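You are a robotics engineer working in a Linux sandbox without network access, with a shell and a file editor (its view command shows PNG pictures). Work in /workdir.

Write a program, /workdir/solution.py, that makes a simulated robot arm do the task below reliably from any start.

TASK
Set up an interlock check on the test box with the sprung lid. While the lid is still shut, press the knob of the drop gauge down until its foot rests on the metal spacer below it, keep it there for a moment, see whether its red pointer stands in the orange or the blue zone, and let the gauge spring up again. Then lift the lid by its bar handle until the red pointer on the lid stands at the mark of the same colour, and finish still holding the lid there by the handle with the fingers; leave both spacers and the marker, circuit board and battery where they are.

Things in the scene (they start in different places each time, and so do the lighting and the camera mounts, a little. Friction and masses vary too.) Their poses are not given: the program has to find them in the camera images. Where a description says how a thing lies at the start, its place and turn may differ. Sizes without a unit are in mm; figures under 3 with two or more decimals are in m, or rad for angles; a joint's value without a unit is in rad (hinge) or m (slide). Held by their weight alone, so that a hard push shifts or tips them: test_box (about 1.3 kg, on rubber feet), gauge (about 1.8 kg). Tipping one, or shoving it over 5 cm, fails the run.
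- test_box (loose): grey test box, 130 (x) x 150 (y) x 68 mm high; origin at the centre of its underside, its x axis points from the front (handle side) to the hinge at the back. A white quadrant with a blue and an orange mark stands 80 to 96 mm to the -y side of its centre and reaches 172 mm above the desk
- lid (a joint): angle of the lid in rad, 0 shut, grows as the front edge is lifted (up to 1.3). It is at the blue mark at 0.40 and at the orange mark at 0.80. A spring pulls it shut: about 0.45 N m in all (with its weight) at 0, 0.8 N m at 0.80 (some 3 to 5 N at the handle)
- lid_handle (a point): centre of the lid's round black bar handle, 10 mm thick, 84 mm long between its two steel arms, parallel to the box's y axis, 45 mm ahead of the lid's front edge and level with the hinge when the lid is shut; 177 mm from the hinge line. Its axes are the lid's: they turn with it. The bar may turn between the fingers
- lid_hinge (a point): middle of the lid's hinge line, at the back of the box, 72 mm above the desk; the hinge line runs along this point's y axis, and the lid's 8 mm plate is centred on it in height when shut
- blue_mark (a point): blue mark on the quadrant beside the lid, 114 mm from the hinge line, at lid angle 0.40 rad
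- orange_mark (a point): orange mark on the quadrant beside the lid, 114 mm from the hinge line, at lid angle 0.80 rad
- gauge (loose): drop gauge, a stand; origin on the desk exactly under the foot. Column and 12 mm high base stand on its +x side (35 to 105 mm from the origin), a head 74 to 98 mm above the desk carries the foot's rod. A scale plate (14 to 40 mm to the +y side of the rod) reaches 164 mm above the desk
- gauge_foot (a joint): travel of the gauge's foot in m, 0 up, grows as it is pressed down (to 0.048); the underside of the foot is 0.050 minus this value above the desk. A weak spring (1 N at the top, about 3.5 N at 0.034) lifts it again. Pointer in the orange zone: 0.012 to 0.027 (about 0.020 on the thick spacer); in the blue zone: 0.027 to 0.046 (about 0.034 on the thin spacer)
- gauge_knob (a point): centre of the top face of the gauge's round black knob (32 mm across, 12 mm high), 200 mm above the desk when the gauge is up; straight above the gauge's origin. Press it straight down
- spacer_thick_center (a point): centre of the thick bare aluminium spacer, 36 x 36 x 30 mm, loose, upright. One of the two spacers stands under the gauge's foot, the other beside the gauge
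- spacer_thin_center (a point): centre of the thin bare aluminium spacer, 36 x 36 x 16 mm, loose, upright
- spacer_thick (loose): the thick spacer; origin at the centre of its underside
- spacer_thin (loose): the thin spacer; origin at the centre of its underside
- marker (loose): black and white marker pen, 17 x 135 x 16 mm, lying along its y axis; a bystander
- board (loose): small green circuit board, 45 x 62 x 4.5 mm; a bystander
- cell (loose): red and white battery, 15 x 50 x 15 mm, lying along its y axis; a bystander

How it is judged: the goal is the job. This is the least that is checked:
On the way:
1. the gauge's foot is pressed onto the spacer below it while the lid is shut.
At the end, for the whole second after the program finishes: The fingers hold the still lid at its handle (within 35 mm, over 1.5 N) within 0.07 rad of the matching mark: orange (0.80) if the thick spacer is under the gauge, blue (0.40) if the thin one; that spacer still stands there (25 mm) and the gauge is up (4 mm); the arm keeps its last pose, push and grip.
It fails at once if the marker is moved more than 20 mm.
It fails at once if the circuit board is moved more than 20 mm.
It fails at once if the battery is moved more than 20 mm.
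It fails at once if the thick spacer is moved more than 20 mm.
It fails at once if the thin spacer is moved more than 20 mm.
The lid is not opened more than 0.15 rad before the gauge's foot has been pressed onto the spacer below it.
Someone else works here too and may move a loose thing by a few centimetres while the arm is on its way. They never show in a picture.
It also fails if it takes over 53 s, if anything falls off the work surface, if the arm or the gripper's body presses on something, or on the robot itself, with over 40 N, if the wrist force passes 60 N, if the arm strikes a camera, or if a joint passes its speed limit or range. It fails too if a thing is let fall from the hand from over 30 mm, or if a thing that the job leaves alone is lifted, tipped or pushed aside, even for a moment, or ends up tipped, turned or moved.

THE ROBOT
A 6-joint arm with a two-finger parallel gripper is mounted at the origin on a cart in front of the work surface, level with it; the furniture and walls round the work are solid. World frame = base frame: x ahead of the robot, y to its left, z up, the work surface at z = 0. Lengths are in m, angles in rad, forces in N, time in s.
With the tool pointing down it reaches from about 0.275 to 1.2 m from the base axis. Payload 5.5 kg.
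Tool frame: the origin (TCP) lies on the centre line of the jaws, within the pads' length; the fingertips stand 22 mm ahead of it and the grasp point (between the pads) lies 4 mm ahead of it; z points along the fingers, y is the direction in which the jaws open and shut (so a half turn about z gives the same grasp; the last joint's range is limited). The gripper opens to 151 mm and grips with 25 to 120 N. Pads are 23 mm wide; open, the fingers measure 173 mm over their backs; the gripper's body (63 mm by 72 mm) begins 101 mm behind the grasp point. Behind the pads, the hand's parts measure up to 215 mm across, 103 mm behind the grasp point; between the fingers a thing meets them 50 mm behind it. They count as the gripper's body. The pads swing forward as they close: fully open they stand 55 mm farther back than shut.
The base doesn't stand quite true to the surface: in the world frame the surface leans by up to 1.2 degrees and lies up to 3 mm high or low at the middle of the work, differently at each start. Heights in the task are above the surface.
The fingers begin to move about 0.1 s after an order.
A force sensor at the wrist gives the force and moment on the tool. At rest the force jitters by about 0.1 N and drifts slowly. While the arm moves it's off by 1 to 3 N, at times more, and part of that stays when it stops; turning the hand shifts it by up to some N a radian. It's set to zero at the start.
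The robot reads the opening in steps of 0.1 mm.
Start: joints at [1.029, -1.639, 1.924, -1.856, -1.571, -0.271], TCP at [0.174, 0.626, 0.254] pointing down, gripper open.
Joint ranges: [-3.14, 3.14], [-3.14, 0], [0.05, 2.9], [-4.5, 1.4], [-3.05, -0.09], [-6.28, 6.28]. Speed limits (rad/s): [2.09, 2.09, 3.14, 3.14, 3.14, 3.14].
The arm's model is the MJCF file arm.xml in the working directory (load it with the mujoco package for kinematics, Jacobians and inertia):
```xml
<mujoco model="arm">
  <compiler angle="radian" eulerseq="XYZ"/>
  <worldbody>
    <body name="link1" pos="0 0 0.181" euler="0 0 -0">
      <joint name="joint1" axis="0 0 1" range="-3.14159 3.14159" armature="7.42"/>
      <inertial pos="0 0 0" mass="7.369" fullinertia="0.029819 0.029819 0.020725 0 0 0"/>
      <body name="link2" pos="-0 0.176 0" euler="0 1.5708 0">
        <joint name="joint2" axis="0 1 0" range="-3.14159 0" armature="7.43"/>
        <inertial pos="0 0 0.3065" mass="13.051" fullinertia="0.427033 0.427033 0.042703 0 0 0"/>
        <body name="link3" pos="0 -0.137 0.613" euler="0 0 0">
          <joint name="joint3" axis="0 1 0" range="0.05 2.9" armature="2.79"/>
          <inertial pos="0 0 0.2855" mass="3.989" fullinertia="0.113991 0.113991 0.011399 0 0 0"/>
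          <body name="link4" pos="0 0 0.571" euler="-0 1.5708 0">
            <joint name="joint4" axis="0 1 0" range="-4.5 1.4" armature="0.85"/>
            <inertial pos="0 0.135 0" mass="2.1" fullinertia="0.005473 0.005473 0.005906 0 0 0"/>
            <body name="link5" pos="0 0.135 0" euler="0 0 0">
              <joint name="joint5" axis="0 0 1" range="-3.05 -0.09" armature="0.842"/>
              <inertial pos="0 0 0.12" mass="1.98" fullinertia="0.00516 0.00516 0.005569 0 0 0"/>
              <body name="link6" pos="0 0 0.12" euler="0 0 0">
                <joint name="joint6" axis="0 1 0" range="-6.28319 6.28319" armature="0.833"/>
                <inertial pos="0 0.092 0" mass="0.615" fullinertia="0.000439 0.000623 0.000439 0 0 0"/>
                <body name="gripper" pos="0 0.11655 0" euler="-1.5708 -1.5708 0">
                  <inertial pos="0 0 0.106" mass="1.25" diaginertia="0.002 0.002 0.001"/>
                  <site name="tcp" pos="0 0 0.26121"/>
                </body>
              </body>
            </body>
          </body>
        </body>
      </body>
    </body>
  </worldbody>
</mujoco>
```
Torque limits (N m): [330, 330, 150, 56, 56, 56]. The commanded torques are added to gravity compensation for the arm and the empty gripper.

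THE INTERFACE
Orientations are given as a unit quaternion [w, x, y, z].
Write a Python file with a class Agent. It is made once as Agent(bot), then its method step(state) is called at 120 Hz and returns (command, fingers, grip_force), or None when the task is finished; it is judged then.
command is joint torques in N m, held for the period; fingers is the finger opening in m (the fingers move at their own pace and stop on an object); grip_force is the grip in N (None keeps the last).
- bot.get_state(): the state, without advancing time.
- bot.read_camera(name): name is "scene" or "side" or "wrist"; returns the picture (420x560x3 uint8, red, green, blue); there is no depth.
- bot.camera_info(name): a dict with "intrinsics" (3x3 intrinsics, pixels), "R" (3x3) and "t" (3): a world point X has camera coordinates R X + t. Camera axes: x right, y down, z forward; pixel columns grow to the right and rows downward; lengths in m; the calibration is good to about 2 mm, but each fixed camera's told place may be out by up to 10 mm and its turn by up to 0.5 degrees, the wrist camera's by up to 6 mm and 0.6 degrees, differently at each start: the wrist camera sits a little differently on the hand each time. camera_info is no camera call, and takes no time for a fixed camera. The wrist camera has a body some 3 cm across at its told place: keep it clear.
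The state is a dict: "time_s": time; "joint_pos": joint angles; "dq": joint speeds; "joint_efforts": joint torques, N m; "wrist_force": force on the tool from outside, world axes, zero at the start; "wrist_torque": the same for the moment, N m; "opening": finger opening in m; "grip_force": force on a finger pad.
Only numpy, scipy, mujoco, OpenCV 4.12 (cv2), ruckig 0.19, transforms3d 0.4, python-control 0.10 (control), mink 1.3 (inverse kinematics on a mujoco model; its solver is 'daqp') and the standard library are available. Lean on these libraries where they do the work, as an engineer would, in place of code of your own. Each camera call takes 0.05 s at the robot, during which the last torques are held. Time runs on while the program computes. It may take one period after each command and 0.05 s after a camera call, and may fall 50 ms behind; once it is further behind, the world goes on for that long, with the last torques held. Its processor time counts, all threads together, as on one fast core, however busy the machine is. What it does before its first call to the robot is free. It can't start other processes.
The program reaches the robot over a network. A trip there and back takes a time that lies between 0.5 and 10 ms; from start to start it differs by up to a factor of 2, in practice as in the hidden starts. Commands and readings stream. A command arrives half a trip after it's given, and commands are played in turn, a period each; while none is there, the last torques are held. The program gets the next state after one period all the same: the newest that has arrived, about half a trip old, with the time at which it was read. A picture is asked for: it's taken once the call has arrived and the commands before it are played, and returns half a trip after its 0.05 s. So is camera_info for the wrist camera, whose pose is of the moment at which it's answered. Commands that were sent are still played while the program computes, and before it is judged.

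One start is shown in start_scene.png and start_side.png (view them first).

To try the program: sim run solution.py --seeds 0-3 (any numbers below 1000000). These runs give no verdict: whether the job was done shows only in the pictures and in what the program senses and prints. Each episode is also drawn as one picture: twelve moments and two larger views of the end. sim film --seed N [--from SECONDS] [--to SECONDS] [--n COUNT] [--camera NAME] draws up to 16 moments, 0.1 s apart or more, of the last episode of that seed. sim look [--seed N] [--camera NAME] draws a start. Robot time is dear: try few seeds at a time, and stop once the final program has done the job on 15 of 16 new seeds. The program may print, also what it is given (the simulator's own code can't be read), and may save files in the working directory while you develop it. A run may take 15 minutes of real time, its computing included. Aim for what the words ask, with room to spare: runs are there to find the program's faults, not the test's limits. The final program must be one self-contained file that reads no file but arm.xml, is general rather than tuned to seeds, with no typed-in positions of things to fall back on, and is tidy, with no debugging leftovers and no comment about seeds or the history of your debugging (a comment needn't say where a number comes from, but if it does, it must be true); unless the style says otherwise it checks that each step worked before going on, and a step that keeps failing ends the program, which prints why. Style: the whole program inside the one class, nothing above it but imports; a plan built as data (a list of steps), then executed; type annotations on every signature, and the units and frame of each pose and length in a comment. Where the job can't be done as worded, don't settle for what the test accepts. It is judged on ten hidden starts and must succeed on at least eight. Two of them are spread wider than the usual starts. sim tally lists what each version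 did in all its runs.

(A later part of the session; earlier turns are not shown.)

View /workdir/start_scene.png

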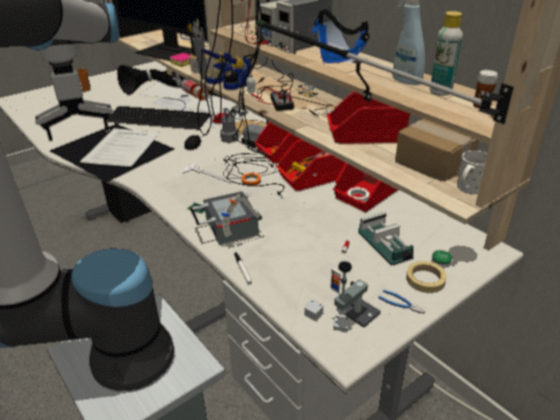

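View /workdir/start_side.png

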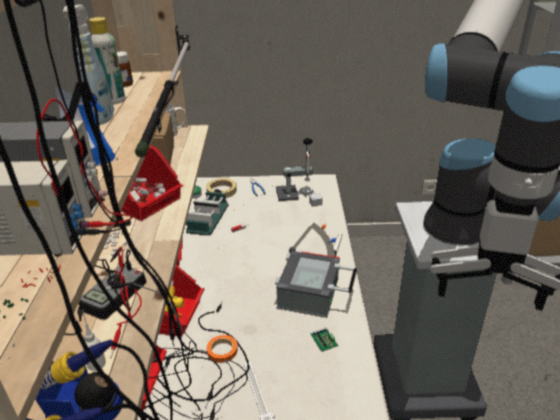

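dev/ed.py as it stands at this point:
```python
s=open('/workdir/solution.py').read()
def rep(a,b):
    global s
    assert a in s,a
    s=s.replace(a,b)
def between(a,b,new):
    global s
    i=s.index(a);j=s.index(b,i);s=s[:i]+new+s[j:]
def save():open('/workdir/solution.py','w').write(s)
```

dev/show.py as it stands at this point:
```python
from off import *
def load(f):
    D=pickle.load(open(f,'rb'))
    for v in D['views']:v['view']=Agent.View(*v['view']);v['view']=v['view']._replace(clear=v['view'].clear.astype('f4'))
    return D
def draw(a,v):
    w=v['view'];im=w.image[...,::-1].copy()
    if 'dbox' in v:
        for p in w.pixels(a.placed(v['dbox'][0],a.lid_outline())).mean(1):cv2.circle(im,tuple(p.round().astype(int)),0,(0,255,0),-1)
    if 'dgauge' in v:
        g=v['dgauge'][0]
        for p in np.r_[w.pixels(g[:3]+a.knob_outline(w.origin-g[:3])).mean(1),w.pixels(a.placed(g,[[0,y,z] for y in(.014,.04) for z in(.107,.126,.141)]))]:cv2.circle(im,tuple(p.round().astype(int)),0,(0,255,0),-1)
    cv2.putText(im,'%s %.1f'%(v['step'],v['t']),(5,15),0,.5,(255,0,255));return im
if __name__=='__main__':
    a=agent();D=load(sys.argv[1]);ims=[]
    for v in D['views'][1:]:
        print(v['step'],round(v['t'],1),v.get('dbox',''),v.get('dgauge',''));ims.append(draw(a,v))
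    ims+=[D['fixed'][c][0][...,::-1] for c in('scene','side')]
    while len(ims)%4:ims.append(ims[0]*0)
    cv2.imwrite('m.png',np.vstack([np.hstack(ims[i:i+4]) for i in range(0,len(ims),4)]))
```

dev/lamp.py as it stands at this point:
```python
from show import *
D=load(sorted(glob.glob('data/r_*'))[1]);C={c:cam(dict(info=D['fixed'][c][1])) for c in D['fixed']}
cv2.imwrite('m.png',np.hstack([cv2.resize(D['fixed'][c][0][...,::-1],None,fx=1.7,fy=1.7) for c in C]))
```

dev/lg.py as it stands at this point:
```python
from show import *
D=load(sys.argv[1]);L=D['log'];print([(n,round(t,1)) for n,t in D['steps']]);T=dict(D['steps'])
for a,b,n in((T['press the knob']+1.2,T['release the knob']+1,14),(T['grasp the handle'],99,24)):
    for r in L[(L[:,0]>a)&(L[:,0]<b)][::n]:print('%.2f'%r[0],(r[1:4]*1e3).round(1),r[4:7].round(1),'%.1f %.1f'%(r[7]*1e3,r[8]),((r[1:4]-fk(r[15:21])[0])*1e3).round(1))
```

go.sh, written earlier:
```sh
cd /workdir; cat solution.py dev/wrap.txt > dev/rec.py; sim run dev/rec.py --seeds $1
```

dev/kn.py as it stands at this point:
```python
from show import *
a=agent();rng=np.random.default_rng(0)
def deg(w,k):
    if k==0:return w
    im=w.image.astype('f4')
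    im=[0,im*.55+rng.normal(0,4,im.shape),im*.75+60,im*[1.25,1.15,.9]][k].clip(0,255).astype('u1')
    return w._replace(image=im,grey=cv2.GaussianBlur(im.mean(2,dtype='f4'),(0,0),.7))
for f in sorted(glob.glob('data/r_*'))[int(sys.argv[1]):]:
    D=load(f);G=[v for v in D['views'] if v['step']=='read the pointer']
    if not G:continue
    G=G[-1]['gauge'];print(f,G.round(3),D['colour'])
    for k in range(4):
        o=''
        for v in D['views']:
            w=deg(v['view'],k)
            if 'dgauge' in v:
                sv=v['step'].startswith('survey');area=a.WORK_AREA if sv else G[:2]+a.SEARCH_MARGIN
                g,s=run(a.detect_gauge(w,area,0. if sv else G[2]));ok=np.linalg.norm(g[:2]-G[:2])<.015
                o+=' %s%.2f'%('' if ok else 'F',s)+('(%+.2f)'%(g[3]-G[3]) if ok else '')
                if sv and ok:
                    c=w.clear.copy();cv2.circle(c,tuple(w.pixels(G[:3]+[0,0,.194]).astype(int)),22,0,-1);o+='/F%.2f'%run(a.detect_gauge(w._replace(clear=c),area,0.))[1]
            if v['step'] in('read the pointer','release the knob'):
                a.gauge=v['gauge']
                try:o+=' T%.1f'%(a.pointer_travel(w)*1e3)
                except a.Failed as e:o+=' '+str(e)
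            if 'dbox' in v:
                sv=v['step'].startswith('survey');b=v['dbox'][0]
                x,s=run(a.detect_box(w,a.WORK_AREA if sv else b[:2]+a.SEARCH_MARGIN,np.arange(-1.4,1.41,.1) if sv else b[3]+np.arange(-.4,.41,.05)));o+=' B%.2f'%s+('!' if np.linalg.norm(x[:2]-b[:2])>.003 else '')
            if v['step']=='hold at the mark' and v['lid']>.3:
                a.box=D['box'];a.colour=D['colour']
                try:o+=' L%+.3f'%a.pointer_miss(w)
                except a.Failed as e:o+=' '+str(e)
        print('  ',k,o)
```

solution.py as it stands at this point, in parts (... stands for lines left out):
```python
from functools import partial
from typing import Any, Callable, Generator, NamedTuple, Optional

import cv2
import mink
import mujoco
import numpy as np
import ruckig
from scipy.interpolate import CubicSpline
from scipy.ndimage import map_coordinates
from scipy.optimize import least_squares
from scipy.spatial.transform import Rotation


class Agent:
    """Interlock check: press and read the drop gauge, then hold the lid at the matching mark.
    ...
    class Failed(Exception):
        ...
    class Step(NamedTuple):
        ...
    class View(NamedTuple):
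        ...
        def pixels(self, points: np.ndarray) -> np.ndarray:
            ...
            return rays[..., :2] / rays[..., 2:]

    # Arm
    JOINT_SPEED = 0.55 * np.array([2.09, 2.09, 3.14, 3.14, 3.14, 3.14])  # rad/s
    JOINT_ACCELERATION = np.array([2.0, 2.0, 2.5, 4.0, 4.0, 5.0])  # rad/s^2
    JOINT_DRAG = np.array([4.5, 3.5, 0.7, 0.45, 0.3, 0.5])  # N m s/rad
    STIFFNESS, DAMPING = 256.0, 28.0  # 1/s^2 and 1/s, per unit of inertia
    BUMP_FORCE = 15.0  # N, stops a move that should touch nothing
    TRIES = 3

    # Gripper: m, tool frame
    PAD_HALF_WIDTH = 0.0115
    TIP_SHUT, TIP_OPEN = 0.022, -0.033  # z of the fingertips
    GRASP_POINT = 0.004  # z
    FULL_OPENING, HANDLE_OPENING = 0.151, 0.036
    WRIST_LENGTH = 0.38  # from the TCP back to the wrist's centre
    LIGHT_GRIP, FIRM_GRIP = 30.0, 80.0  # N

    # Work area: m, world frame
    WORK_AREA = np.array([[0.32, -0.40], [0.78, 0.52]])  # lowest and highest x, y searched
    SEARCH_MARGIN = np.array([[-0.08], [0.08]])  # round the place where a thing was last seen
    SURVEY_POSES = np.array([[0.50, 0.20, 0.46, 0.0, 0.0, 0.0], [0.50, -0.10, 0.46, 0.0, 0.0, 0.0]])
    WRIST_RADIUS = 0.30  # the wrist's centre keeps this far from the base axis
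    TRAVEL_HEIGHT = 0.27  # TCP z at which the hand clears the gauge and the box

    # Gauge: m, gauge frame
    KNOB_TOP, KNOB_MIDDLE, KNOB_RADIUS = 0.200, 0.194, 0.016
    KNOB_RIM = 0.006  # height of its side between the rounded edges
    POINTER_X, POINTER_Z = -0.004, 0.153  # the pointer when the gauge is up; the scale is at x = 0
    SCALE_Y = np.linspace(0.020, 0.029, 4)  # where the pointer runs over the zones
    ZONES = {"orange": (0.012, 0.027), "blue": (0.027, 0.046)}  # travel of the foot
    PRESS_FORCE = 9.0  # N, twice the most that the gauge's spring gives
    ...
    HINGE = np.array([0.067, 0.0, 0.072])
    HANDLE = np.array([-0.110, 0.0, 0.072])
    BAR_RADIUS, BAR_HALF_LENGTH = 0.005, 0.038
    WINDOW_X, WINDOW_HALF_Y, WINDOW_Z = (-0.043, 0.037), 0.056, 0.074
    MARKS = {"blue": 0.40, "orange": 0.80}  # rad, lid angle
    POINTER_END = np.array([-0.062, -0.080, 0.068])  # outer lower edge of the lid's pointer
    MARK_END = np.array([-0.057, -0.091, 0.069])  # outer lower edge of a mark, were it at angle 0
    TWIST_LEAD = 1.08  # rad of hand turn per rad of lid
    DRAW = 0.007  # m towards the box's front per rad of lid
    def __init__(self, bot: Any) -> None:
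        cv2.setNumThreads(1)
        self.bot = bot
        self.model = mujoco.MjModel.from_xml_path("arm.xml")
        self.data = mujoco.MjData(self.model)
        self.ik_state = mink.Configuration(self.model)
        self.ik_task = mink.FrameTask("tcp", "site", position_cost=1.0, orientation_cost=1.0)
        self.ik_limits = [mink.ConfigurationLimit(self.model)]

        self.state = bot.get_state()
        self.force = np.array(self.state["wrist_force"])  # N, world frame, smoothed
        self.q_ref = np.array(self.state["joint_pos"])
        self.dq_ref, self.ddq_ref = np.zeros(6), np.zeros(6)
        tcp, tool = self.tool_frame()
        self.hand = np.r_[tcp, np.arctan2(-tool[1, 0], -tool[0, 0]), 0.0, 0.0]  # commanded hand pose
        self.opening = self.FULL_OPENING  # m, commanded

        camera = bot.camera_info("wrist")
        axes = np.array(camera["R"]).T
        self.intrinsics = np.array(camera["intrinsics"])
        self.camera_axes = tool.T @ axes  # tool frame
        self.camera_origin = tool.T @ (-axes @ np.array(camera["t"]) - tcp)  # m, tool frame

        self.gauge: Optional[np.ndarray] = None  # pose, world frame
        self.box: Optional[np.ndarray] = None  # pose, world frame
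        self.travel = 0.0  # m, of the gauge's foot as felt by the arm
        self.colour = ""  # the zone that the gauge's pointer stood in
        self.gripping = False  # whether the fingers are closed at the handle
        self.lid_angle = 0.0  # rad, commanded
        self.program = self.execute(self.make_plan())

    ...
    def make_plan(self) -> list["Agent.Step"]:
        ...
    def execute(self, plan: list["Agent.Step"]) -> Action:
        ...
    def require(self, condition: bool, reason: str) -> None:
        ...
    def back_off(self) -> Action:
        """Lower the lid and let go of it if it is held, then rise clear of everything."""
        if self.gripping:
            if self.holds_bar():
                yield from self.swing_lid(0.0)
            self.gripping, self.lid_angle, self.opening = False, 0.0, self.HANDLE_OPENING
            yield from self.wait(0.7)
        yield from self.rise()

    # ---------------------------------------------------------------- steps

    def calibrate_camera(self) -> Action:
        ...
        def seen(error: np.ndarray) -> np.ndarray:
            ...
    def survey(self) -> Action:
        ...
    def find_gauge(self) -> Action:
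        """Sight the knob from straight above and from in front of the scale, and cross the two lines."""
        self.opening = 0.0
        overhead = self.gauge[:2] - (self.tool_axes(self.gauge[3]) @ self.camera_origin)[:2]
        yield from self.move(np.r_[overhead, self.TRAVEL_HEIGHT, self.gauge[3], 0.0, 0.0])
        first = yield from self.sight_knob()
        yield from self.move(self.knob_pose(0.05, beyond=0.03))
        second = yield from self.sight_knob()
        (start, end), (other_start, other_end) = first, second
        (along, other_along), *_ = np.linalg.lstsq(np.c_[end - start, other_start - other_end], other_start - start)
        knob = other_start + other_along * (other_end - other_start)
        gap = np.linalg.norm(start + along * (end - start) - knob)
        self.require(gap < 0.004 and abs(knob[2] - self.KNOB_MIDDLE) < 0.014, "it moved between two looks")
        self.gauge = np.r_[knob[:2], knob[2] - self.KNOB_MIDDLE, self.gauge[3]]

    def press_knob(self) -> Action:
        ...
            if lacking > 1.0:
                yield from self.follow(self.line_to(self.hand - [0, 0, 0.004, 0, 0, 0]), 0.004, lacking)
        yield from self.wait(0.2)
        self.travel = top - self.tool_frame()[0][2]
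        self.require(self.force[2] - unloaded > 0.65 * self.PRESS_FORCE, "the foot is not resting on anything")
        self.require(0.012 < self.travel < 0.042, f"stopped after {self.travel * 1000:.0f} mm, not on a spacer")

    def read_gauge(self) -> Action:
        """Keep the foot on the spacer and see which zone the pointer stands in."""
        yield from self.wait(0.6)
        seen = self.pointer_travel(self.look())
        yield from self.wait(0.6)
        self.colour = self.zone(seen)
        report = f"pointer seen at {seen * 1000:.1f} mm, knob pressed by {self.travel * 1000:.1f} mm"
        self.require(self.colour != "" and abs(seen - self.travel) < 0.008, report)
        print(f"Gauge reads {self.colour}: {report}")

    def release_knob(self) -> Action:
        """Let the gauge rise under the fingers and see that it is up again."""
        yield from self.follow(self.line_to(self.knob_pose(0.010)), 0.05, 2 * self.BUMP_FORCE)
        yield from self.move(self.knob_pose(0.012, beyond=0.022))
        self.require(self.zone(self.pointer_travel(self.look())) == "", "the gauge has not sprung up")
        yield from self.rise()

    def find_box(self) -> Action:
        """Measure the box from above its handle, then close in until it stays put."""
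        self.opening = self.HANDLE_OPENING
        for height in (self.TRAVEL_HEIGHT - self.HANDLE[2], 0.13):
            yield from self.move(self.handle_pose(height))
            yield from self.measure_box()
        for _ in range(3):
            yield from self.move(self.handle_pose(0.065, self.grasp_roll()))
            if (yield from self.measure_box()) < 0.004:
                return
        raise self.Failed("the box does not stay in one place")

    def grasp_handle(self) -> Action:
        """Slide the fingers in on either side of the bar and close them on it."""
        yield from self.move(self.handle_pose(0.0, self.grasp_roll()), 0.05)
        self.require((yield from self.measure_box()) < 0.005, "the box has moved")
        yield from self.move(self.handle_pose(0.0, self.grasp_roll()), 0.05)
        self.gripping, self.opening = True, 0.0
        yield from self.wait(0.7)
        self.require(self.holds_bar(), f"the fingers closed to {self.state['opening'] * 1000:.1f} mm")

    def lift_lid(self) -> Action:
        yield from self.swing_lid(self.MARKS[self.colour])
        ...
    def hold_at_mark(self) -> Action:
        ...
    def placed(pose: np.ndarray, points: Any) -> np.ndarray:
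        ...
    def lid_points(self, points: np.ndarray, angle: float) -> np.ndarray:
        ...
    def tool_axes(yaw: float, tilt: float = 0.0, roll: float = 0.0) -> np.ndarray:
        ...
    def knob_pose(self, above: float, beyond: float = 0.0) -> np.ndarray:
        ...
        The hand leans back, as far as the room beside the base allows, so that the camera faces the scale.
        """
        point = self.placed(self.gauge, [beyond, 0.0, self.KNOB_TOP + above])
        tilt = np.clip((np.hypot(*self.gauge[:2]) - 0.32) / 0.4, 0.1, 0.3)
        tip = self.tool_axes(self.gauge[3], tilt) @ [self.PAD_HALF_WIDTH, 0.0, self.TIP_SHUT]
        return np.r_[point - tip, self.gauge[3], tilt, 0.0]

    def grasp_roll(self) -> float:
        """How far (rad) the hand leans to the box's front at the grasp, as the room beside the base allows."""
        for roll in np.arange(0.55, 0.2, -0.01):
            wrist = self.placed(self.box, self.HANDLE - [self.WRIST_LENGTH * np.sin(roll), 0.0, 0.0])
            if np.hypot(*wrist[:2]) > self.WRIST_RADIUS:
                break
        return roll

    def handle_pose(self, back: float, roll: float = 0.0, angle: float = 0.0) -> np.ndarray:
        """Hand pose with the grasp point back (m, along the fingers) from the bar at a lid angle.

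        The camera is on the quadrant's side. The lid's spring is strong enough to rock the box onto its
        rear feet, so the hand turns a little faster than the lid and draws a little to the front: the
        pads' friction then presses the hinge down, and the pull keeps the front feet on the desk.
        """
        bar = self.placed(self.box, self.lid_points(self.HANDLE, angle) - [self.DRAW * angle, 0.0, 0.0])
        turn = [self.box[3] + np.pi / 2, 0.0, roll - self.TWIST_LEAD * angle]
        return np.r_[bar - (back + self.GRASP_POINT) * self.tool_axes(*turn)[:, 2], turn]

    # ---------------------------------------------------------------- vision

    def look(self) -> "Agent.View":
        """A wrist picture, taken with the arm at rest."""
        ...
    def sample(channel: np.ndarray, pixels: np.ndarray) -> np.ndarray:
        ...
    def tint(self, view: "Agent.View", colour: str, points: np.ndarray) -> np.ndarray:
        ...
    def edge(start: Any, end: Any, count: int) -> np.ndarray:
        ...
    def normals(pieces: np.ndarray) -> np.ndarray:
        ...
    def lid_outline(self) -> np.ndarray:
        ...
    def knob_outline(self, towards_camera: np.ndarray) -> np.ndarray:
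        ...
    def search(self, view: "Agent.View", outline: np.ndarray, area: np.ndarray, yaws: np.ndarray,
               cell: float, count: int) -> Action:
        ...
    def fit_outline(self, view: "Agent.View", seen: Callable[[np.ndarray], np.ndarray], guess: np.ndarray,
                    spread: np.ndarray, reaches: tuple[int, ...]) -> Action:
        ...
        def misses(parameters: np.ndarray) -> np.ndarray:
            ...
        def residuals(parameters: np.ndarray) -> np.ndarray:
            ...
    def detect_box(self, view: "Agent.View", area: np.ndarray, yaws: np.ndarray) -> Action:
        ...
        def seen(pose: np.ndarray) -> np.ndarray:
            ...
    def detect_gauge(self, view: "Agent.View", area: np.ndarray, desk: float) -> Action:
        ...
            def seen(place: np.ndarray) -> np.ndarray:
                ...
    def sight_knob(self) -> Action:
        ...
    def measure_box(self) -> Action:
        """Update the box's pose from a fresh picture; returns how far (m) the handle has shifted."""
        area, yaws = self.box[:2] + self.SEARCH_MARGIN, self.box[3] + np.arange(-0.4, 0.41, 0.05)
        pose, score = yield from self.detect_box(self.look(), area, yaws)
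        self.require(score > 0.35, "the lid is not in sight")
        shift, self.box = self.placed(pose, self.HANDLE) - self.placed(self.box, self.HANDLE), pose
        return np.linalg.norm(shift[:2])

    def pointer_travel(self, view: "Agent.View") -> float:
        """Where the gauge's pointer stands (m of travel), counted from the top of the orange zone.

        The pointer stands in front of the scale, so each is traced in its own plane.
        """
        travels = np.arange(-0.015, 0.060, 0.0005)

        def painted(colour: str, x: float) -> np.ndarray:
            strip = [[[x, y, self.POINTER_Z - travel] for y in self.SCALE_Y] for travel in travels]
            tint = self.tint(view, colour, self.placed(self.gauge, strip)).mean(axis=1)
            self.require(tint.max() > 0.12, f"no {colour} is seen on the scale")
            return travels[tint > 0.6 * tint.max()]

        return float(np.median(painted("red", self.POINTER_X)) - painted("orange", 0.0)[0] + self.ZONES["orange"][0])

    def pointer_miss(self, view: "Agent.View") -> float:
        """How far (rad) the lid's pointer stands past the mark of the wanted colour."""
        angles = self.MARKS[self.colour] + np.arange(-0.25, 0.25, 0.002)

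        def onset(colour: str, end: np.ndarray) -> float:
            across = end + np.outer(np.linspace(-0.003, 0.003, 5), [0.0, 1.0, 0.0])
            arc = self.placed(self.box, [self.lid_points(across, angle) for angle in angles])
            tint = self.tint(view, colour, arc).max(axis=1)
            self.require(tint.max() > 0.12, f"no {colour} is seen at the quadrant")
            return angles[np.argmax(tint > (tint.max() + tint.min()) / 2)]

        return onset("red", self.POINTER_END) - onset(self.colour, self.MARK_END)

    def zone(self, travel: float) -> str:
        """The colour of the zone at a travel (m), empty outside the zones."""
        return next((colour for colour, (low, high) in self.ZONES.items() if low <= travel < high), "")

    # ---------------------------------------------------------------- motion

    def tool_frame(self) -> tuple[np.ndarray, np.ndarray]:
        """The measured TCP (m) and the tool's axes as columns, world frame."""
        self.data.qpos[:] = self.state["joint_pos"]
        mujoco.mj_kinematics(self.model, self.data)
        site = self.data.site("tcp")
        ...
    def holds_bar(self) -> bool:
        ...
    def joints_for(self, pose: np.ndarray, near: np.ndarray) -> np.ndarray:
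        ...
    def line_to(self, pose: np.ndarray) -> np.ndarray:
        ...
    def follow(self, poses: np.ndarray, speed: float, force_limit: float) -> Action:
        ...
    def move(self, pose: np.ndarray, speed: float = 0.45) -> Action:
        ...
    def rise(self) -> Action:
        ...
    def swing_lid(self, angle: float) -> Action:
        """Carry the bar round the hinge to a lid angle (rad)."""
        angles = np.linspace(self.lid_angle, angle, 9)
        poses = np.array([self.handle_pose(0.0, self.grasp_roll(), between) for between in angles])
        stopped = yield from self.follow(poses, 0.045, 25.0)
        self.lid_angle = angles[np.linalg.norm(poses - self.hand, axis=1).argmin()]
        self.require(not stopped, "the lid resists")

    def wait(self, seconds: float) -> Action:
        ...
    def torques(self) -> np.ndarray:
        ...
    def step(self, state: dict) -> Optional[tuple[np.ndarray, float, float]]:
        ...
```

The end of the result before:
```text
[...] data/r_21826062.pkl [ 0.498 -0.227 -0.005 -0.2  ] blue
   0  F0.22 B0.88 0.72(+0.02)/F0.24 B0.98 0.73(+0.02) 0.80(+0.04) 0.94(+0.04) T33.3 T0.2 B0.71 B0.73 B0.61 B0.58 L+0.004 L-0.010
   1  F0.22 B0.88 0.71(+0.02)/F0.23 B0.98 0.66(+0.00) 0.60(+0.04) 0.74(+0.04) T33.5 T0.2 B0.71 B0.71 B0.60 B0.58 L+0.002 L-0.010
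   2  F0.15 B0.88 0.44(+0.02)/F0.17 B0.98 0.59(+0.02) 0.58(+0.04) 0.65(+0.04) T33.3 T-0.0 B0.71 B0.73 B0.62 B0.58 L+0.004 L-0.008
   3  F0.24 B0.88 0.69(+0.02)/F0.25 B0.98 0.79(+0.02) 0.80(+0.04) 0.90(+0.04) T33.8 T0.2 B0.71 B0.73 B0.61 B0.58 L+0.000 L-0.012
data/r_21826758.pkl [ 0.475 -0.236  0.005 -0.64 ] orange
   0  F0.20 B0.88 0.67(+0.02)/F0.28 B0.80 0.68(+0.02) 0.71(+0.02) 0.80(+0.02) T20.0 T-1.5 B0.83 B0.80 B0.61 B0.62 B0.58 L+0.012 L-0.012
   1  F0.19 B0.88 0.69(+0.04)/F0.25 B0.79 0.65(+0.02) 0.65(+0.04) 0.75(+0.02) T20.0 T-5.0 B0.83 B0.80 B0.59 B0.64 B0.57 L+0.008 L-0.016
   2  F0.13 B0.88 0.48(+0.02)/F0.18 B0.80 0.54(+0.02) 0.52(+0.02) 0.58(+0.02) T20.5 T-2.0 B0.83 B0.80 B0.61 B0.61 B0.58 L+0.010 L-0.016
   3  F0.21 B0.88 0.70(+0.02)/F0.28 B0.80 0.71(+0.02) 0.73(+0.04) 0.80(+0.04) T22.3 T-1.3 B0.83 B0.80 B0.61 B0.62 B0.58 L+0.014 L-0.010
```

```bash
cd /workdir; python - <<'E'
import sys;sys.path.insert(0,'dev')
from ed import *
between("    def pointer_travel","    def pointer_miss",'''    def painted_span(self, view: "Agent.View", colour: str) -> np.ndarray:
        """From where to where (m of travel) the red pointer or a zone lies along the gauge's scale.

        The pointer stands in front of the scale, so each is traced in its own plane.
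        """
        travels = np.arange(-0.015, 0.060, 0.0005)
        x = self.POINTER_X if colour == "red" else 0.0
        strip = [[[x, y, self.POINTER_Z - travel] for y in self.SCALE_Y] for travel in travels]
        tint = self.tint(view, colour, self.placed(self.gauge, strip)).mean(axis=1)
        self.require(tint.max() > 0.12, f"no {colour} is seen on the scale")
        runs, _ = label(tint > (tint.max() + np.median(tint)) / 2)
        return travels[runs == runs[tint.argmax()]][[0, -1]]

''')
rep("import map_coordinates","import label, map_coordinates")
between("    def read_gauge","    def release_knob",'''    def read_gauge(self) -> Action:
        """Keep the foot on the spacer, see which zone the pointer stands in, and compare with the arm's travel."""
        yield from self.wait(0.6)
        view = self.look()
        yield from self.wait(0.6)
        past_orange_edge = self.painted_span(view, "red").mean() - self.painted_span(view, "orange")[0]
        seen = self.ZONES["orange"][0] + past_orange_edge
        zones = [colour for colour, (low, high) in self.ZONES.items() if low <= seen < high]
        report = f"pointer seen at {seen * 1000:.1f} mm, knob pressed by {self.travel * 1000:.1f} mm"
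        self.require(len(zones) == 1 and abs(seen - self.travel) < 0.007, report)
        self.colour = zones[0]
        print(f"Gauge reads {self.colour}: {report}")

''')
between("    def zone(","    # ---------------------------------------------------------------- motion","")
rep('self.zone(self.pointer_travel(self.look())) == ""','self.painted_span(self.look(), "red").mean() < 0.004')
between("        overhead = self.gauge","        first =",'''        overhead = self.placed(self.gauge, [0.055, 0.0, self.TRAVEL_HEIGHT])
        yield from self.move(np.r_[overhead, self.gauge[3], 0.0, 0.0])
''')
rep("from straight above and from","from above and from")
between("        first = yield from self.sight_knob()","        knob = other_start",'''        start, end = yield from self.sight_knob()
        yield from self.move(self.knob_pose(0.05, beyond=0.03))
        other_start, other_end = yield from self.sight_knob()
        (along, other_along), *_ = np.linalg.lstsq(np.c_[end - start, other_start - other_end], other_start - start)
''')
rep('''            yield from self.wait(0.7)
        yield from self.rise()
''','''            yield from self.wait(0.7)
        if self.hand[5] > 0.1:  # leaning in at the handle: rising at once could hook the bar
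            withdrawn = self.hand - np.r_[0.04 * self.tool_axes(*self.hand[3:])[:, 2], np.zeros(3)]
            yield from self.follow(self.line_to(withdrawn), 0.1, np.inf)
        yield from self.rise()
''')
rep("BUMP_FORCE = 15.0","BUMP_FORCE = 12.0")
save()
E
sed -i "s/o+=' T%.1f'%(a.pointer_travel(w)\*1e3)/o+=' T%.1f'%((a.painted_span(w,'red').mean()-(a.painted_span(w,'orange')[0]-.012 if v['step'][2]=='a' else 0))*1e3)/" dev/kn.py; python dev/kn.py 0 | grep -o 'T[-0-9.]* T[-0-9.]*' | paste - - - -
cat > dev/lamp.py <<'E'
from show import *
D=load('data/r_21755424.pkl');C={c:cam(dict(info=D['fixed'][c][1])) for c in D['fixed']}
for p,q in(((440,35),(231,262)),((590,85),(286,145)),((835,178),(306,72)),((790,378),(347,218))):
    r=least_squares(lambda x:np.r_[proj(C['scene'],x)-np.array(p)/1.7,proj(C['side'],x)-np.array(q)/1.7],[.8,0,.4]);print(r.x,r.fun)
E
python dev/lamp.py
cat solution.py dev/wrap.txt > dev/rec.py; cat >> dev/rec.py <<'E'
    once=False
    def hold_at_mark(s):
        yield from super().hold_at_mark()
        if not s.once: s.once=True; raise s.Failed('forced test of the recovery')
E
sim run dev/rec.py --seeds 1;python dev/ev.py $(ls -t data/r_*|head -1); python dev/lg.py $(ls -t data/r_*|head -1) | awk '$1>27 && $1<38 && NR%2'
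```

```text
T33.8 T0.5	T34.3 T0.5	T34.3 T0.5	T34.5 T0.8
T20.8 T0.8	T20.3 T0.5	T21.3 T1.0	T22.0 T1.0
T34.5 T0.8	T34.8 T1.0	T34.8 T0.5	T35.0 T1.0
T34.0 T0.5	T34.0 T0.5	T34.5 T0.3	T34.5 T0.8
T34.3 T1.3	T34.3 T1.3	T34.3 T1.0	T34.3 T1.5
T33.5 T2.0	T33.8 T2.5	T34.0 T2.3	T33.8 T2.3
T20.5 T1.0	T20.5 T0.5	T20.3 T0.5	T21.8 T1.0
[0.7811 0.4972 0.5176] [-0.2196  0.2824 -0.1253 -0.1496]
[0.7897 0.1228 0.5144] [-1.1252  1.7394 -1.0322 -1.4769]
[ 0.8198 -0.2949  0.4995] [ 0.3914 -0.7127  0.5737  0.9629]
[ 0.7738 -0.3224  0.2146] [-0.2185  0.2479 -0.3155 -0.3326]
seed 1: ran (50.54 s)
  peaks (forces smoothed over 0.04 s; joint_speed as a share of its limit): {'wrist_N': 13.38, 'joint_speed': 0.55}
  printed:
    Gauge reads orange: pointer seen at 21.3 mm, knob pressed by 20.9 mm
    Holding the lid: the pointer is -0.006 rad from the orange mark
    29.4 s: could not hold at the mark: forced test of the recovery
    Holding the lid: the pointer is -0.006 rad from the orange mark
    data/r_21857255.pkl cam [1.7 3.2 1.6]
seed 1 drawn, picture: /workdir/pics/film_11_1.png
1 run
data/r_21857255.pkl orange box [ 0.604  0.159 -0.003  0.282]
  cmd 0.800 window 0.813 pitch 0.015 -> 0.799 | pointer -0.004 shift [-4.2 -0.2 -0.2] bar [ 0.  -0.4  1.3] F [-2.3  0.6  6.1] M 0.38 op 4.6
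  cmd 0.800 window 0.815 pitch 0.015 -> 0.800 | pointer -0.006 shift [-4.5 -0.1  0. ] bar [-0.  -0.4  0.8] F [-2.3  0.7  6.1] M 0.38 op 4.6
  drift last .5s [-0.   -0.01  0.  ]
```

```bash
cd /workdir; python - <<'E'
import sys;sys.path.insert(0,'dev')
from ed import *
between("    def grasp_roll","    def handle_pose",'''    def grasp_roll(self) -> float:
        """How far (rad) the hand leans to the box's front at the grasp.

        It leans enough to end the lift clear of the shelves, but no more than the room beside the base allows.
        """

        def wrist(roll: float, angle: float) -> np.ndarray:
            pose = self.handle_pose(0.0, roll, angle)
            return pose[:3] - self.WRIST_LENGTH * self.tool_axes(*pose[3:])[:, 2]  # m, world frame

        roll = 0.4
        while roll < 0.65 and wrist(roll, self.MARKS[self.colour])[0] > self.WRIST_MAX_X:
            roll += 0.025
        while roll > 0.2 and np.hypot(*wrist(roll, 0.0)[:2]) < self.WRIST_RADIUS:
            roll -= 0.025
        return roll

''')
rep("    TRAVEL_HEIGHT =","    WRIST_MAX_X = 0.66  # and, where it can, this side of the shelves and their lamp\n    TRAVEL_HEIGHT =")
rep('''        poses = np.array([self.handle_pose(0.0, self.grasp_roll(), between) for between in angles])''','''        poses = np.array([self.handle_pose(0.0, self.roll, between) for between in angles])''')
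rep('''        for _ in range(3):
            yield from self.move(self.handle_pose(0.065, self.grasp_roll()))''','''        for _ in range(3):
            self.roll = self.grasp_roll()
            yield from self.move(self.handle_pose(0.065, self.roll))''')
rep("self.handle_pose(0.0, self.grasp_roll())","self.handle_pose(0.0, self.roll)")
rep("        self.gripping = False  #","        self.roll = 0.0  # rad, of the hand at the grasp\n        self.gripping = False  #")
rep('"red").mean() < 0.004','"red").mean() < 0.006')
save()
E
sh dev/go.sh 7-12 | grep -v drawn; python dev/ev.py $(ls data/r_*|tail -6); python dev/kn.py -6 | grep -v '^   [13]'
```

View /workdir/e.png

```text
seed 7: ran (30.07 s, 0.25 s of it while the program computed)
  peaks (forces smoothed over 0.04 s; joint_speed as a share of its limit): {'wrist_N': 10.21, 'joint_speed': 0.55}
  printed:
    Gauge reads orange: pointer seen at 19.8 mm, knob pressed by 22.1 mm
    Holding the lid: the pointer is -0.010 rad from the orange mark
    data/r_21868007.pkl cam [-0.2  0.4  2.2]
seed 8: ran (29.72 s)
  peaks (forces smoothed over 0.04 s; joint_speed as a share of its limit): {'wrist_N': 11.28, 'joint_speed': 0.55}; upsets: ['test_box was moved 16 mm at 20.4 s']
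  printed:
    Gauge reads blue: pointer seen at 34.8 mm, knob pressed by 35.4 mm
    Holding the lid: the pointer is +0.000 rad from the blue mark
    data/r_21868526.pkl cam [0.8 0.1 2.1]
seed 9: ran (29.6 s, 0.14 s of it while the program computed)
  peaks (forces smoothed over 0.04 s; joint_speed as a share of its limit): {'wrist_N': 11.35, 'joint_speed': 0.55}; upsets: ['test_box was moved 22 mm at 20.0 s']
  printed:
    Gauge reads blue: pointer seen at 35.3 mm, knob pressed by 35.2 mm
    Holding the lid: the pointer is -0.010 rad from the blue mark
    data/r_21868445.pkl cam [-1.2 -3.7  2.2]
seed 10: ran (41.29 s, 0.06 s of it while the program computed)
  peaks (forces smoothed over 0.04 s; joint_speed as a share of its limit): {'wrist_N': 10.63, 'joint_speed': 0.55}
  printed:
    Gauge reads orange: pointer seen at 19.8 mm, knob pressed by 21.0 mm
    24.6 s: could not grasp the handle: the box has moved
    Holding the lid: the pointer is +0.000 rad from the orange mark
    data/r_21869636.pkl cam [ 3.   3.1 -2. ]
seed 11: ran (29.58 s)
  peaks (forces smoothed over 0.04 s; joint_speed as a share of its limit): {'wrist_N': 10.67, 'joint_speed': 0.55}
  printed:
    Gauge reads orange: pointer seen at 19.3 mm, knob pressed by 20.2 mm
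    Holding the lid: the pointer is -0.012 rad from the orange mark
    data/r_21872898.pkl cam [ 4.1 -3.7 -0.8]
seed 12: ran (29.86 s, 0.14 s of it while the program computed)
  peaks (forces smoothed over 0.04 s; joint_speed as a share of its limit): {'wrist_N': 11.24, 'joint_speed': 0.55}
  printed:
    Gauge reads orange: pointer seen at 19.8 mm, knob pressed by 20.7 mm
    Holding the lid: the pointer is -0.010 rad from the orange mark
    data/r_21873313.pkl cam [-3.  -0.4  4.4]
6 run
data/r_21868007.pkl orange box [ 0.586  0.275  0.004 -0.483]
  cmd 0.800 window 0.794 pitch 0.002 -> 0.791 | pointer -0.010 shift [-3.2 -0.3  1.3] bar [-1.1  0.6  2.5] F [-1.6  1.   4.5] M 0.45 op 4.5
  drift last .5s [-0.04  0.02  0.01]
data/r_21868445.pkl blue box [ 0.542  0.2   -0.005  0.347]
  cmd 0.400 window 0.417 pitch 0.020 -> 0.397 | pointer -0.010 shift [-1.6 -0.2 -1.3] bar [ 0.3 -0.9  2.4] F [-3.6  0.5  4.5] M 0.18 op 4.7
  drift last .5s [ 0.02 -0.    0.02]
data/r_21868526.pkl blue box [ 0.497  0.397 -0.003  0.624]
  cmd 0.400 window 0.412 pitch 0.011 -> 0.401 | pointer +0.000 shift [-1.9 -0.  -1.1] bar [-0.3 -0.5  3. ] F [-2.9  0.6  3.9] M 0.23 op 4.6
  drift last .5s [-0. -0. -0.]
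data/r_21869636.pkl orange box [0.611 0.216 0.    0.091]
  cmd 0.800 window 0.806 pitch 0.008 -> 0.798 | pointer +0.000 shift [-4.2 -0.4  0.1] bar [-0.1 -0.2  2. ] F [-2.3  0.7  6. ] M 0.40 op 4.6
  drift last .5s [-0.01  0.02  0.04]
data/r_21872898.pkl orange box [ 0.503  0.251 -0.006 -0.435]
  cmd 0.800 window 0.787 pitch -0.010 -> 0.796 | pointer -0.012 shift [-1.9 -0.2  0.5] bar [-0.1 -0.2  4.1] F [-1.7  0.2  4.3] M 0.48 op 4.5
  drift last .5s [-0.04  0.02 -0.01]
data/r_21873313.pkl orange box [ 0.506  0.289 -0.001 -0.189]
  cmd 0.800 window 0.772 pitch -0.041 -> 0.812 | pointer -0.010 shift [-0.4 -0.1 -0.3] bar [ 0.7 -0.9  6.7] F [-2.  -0.9  5. ] M 0.44 op 4.4
  drift last .5s [-0.02  0.01 -0.01]
data/r_21868007.pkl [ 0.554 -0.206 -0.002 -0.1  ] orange
   0  F0.28 B1.00 0.71(-0.06)/F0.23 B0.85 0.71(-0.06) 0.64(-0.02) 0.71(+0.00) T19.8 T-1.5 B0.83 B0.82 B0.66 B0.55 L-0.010
   2  F0.19 B1.00 0.43(-0.06)/F0.18 B0.84 0.49(-0.04) 0.45(-0.02) 0.52(-0.02) T19.8 T-2.0 B0.83 B0.82 B0.66 B0.55 L-0.010
data/r_21868445.pkl [ 0.543 -0.052  0.001  0.08 ] blue
   0  0.66(+0.00)/F0.18 B1.00 0.52(-0.02)/F0.24 B0.99 0.62(-0.02) 0.65(+0.00) 0.67(+0.00) T35.3 T-0.5 B0.85 B0.80 B0.65 B0.68 B0.56 L-0.010
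   2  0.39(+0.00)/F0.13 B1.00 0.32(-0.02)/F0.14 B0.99 0.41(-0.02) 0.40(+0.00) 0.41(+0.00) no red is seen on the scale T-0.7 B0.85 B0.80 B0.65 B0.68 B0.56 L-0.012
data/r_21868526.pkl [ 0.531 -0.135  0.001  0.28 ] blue
   0  0.79(-0.04)/F0.24 B1.00 0.78(+0.00)/F0.25 B0.43 0.72(-0.02) 0.69(+0.02) 0.79(+0.00) T34.8 T-1.0 B0.83 B0.81 B0.72 B0.69 B0.61 L+0.000
   2  0.58(-0.02)/F0.17 B1.00 0.59(+0.00)/F0.15 B0.44 0.49(-0.02) 0.51(+0.00) 0.63(-0.02) T34.8 T-1.0 B0.83 B0.81 B0.72 B0.69 B0.61 L+0.000
data/r_21869636.pkl [ 0.408 -0.269  0.001 -0.16 ] orange
   0  F0.21 B1.00 0.59(-0.04)/F0.24 B0.93 0.84(-0.02) 0.92(+0.00) 0.79(+0.00) T19.8 T-0.2 B0.83 B0.82 B0.58 B0.58! B0.44 B0.45 B0.84 B0.82 B0.58 B0.57 B0.48 L+0.000
   2  F0.14 B1.00 0.37(-0.04)/F0.15 B0.92 0.51(-0.02) 0.56(+0.00) 0.56(-0.02) T19.8 T-0.5 B0.83 B0.82 B0.59 B0.58! B0.50! B0.45 B0.84 B0.82 B0.58 B0.57 B0.48 L-0.002
data/r_21872898.pkl [ 0.567 -0.172 -0.001 -0.72 ] orange
   0  0.60(-0.02)/F0.23 B1.00 0.68(+0.00)/F0.23 B0.87 0.77(-0.04) 0.94(-0.02) 0.92(+0.00) T19.3 T-2.2 B0.85 B0.83 B0.70 B0.64 L-0.012
   2  0.41(-0.04)/F0.16 B1.00 0.48(-0.02)/F0.14 B0.87 0.57(-0.04) 0.66(-0.02) 0.68(-0.02) T19.3 T-2.5 B0.85 B0.83 B0.70 B0.63 L-0.012
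data/r_21873313.pkl [ 0.444 -0.269  0.004 -0.22 ] orange
   0  F0.26 B1.00 0.70(-0.06)/F0.26 B0.66 0.79(-0.06) 0.76(+0.00) 0.83(+0.00) T19.8 T-1.5 B0.79 B0.79 B0.68 B0.59 L-0.010
   2  F0.17 B1.00 0.47(-0.06)/F0.19 B0.68! 0.50(-0.06) 0.54(-0.02) 0.58(-0.02) T19.8 T-1.5 B0.79 B0.79 B0.68 B0.59 L-0.012
```

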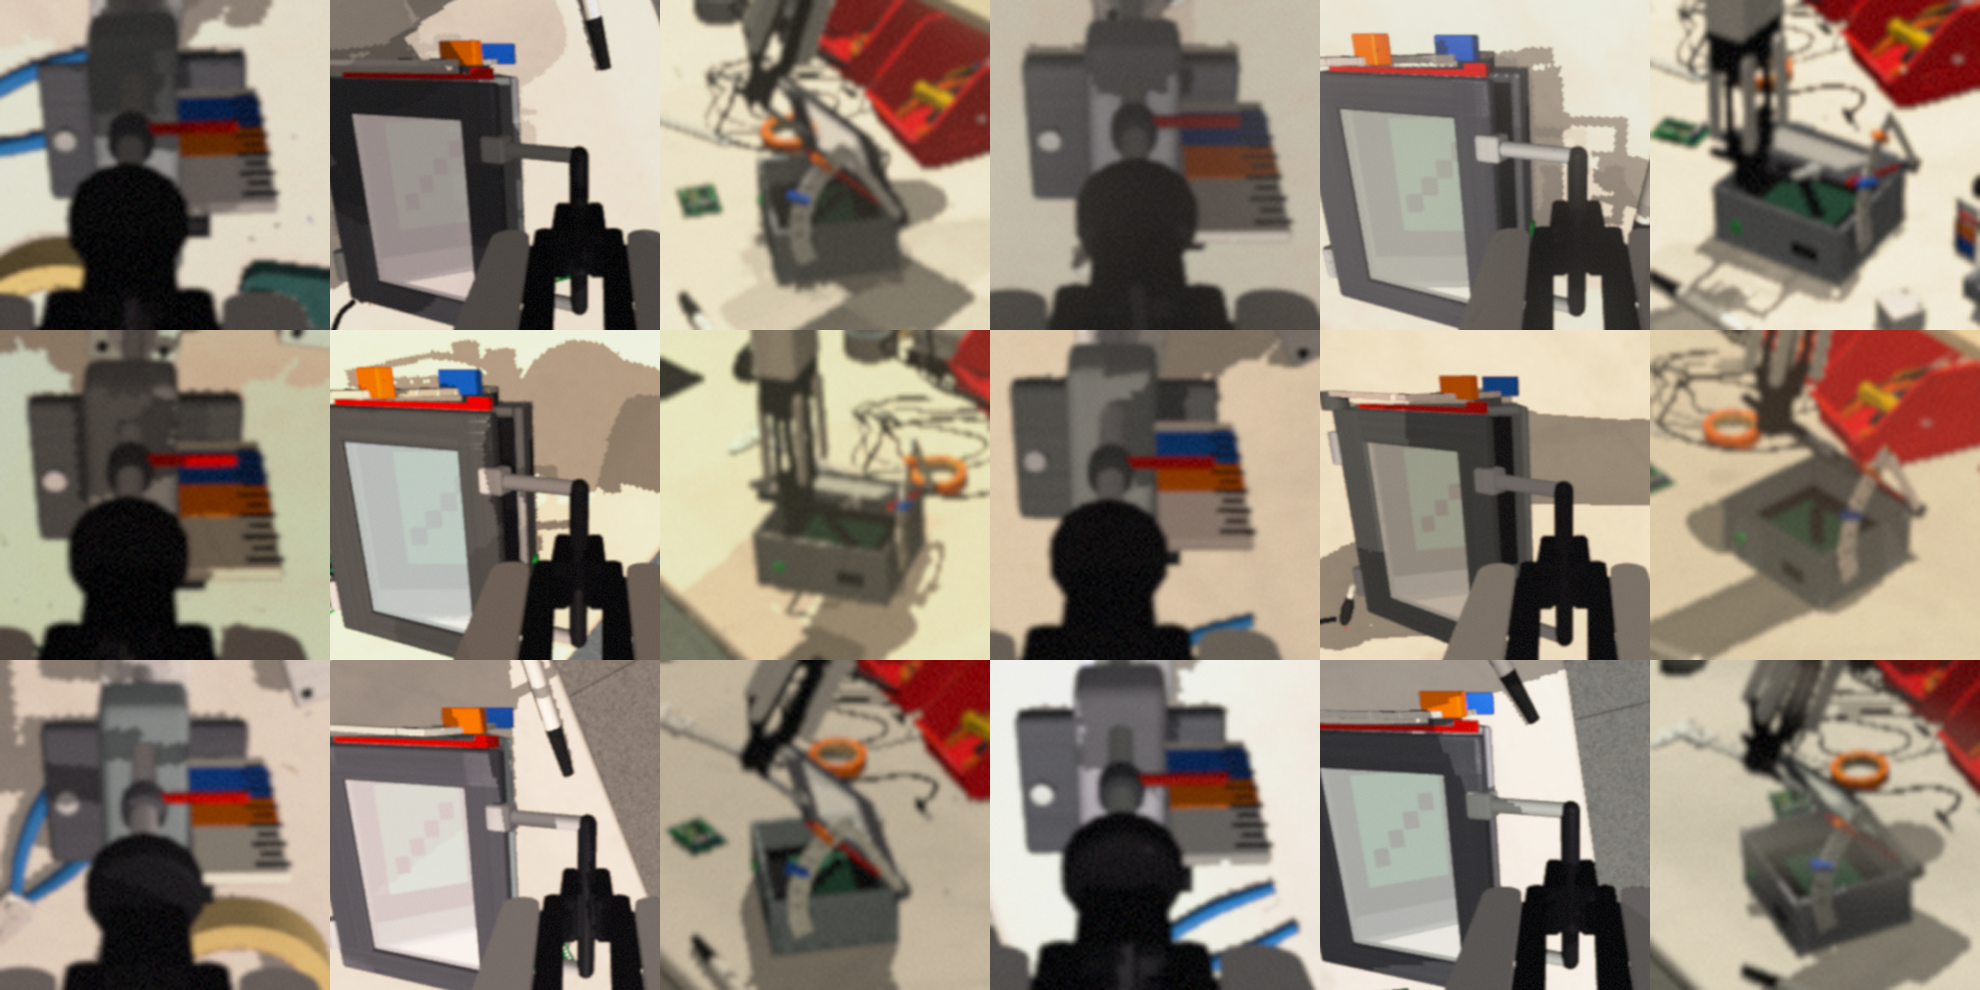

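```bash
cd /workdir; cat > dev/b.py <<'E'
from show import *
a=agent();D=load('data/r_21869636.pkl');out=[]
for v in D['views']:
    if 'dbox' in v:
        b=v['dbox'][0];print(v['step'],v['dbox'],a.placed(b,a.HANDLE));w=v['view']
        im=cv2.resize((w.image[...,::-1]*(.6+.4*w.clear[...,None])).astype('u1'),None,fx=2,fy=2)
        for p in w.pixels(a.placed(b,a.lid_outline())).mean(1):cv2.circle(im,tuple((p*2+.5).round().astype(int)),1,(0,255,0),-1)
        out.append(im[140:700,60:700])
cv2.imwrite('m.png',np.vstack([np.hstack(out[3:6]),np.hstack(out[6:8]+out[-1:])]))
E
python dev/b.py
```

View /workdir/m.png

```text
survey the desk (array([ 0.6101,  0.2152, -0.0019,  0.0884]), 1.0) [0.5005 0.2055 0.0701]
survey the desk (array([ 0.6098,  0.2155, -0.0017,  0.0889]), 0.9326923076923077) [0.5002 0.2057 0.0703]
find the box (array([ 0.6107,  0.2157, -0.0002,  0.0901]), 0.8269230769230769) [0.5011 0.2058 0.0718]
find the box (array([0.6103, 0.2158, 0.0004, 0.0954]), 0.8173076923076923) [0.5008 0.2054 0.0724]
find the box (array([ 0.6141,  0.2169, -0.0022,  0.088 ]), 0.5865384615384616) [0.5045 0.2072 0.0698]
find the box (array([ 0.6154,  0.2028, -0.0022,  0.0801]), 0.5) [0.5057 0.194  0.0698]
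find the box (array([ 0.6153,  0.2035, -0.0022,  0.0829]), 0.4519230769230769) [0.5057 0.1944 0.0698]
grasp the handle (array([0.6094, 0.2159, 0.0009, 0.0837]), 0.4519230769230769) [0.4998 0.2067 0.0729]
find the box (array([ 0.6108,  0.2158, -0.0006,  0.0928]), 0.8365384615384616) [0.5012 0.2057 0.0714]
find the box (array([0.6104, 0.2157, 0.0001, 0.0911]), 0.8173076923076923) [0.5009 0.2057 0.0721]
find the box (array([ 0.6149,  0.217 , -0.0028,  0.0889]), 0.5769230769230769) [0.5053 0.2072 0.0692]
find the box (array([ 0.6151,  0.217 , -0.0029,  0.0837]), 0.5673076923076923) [0.5054 0.2078 0.0691]
grasp the handle (array([0.6107, 0.2162, 0.0002, 0.0915]), 0.4807692307692308) [0.5012 0.2061 0.0722]
```

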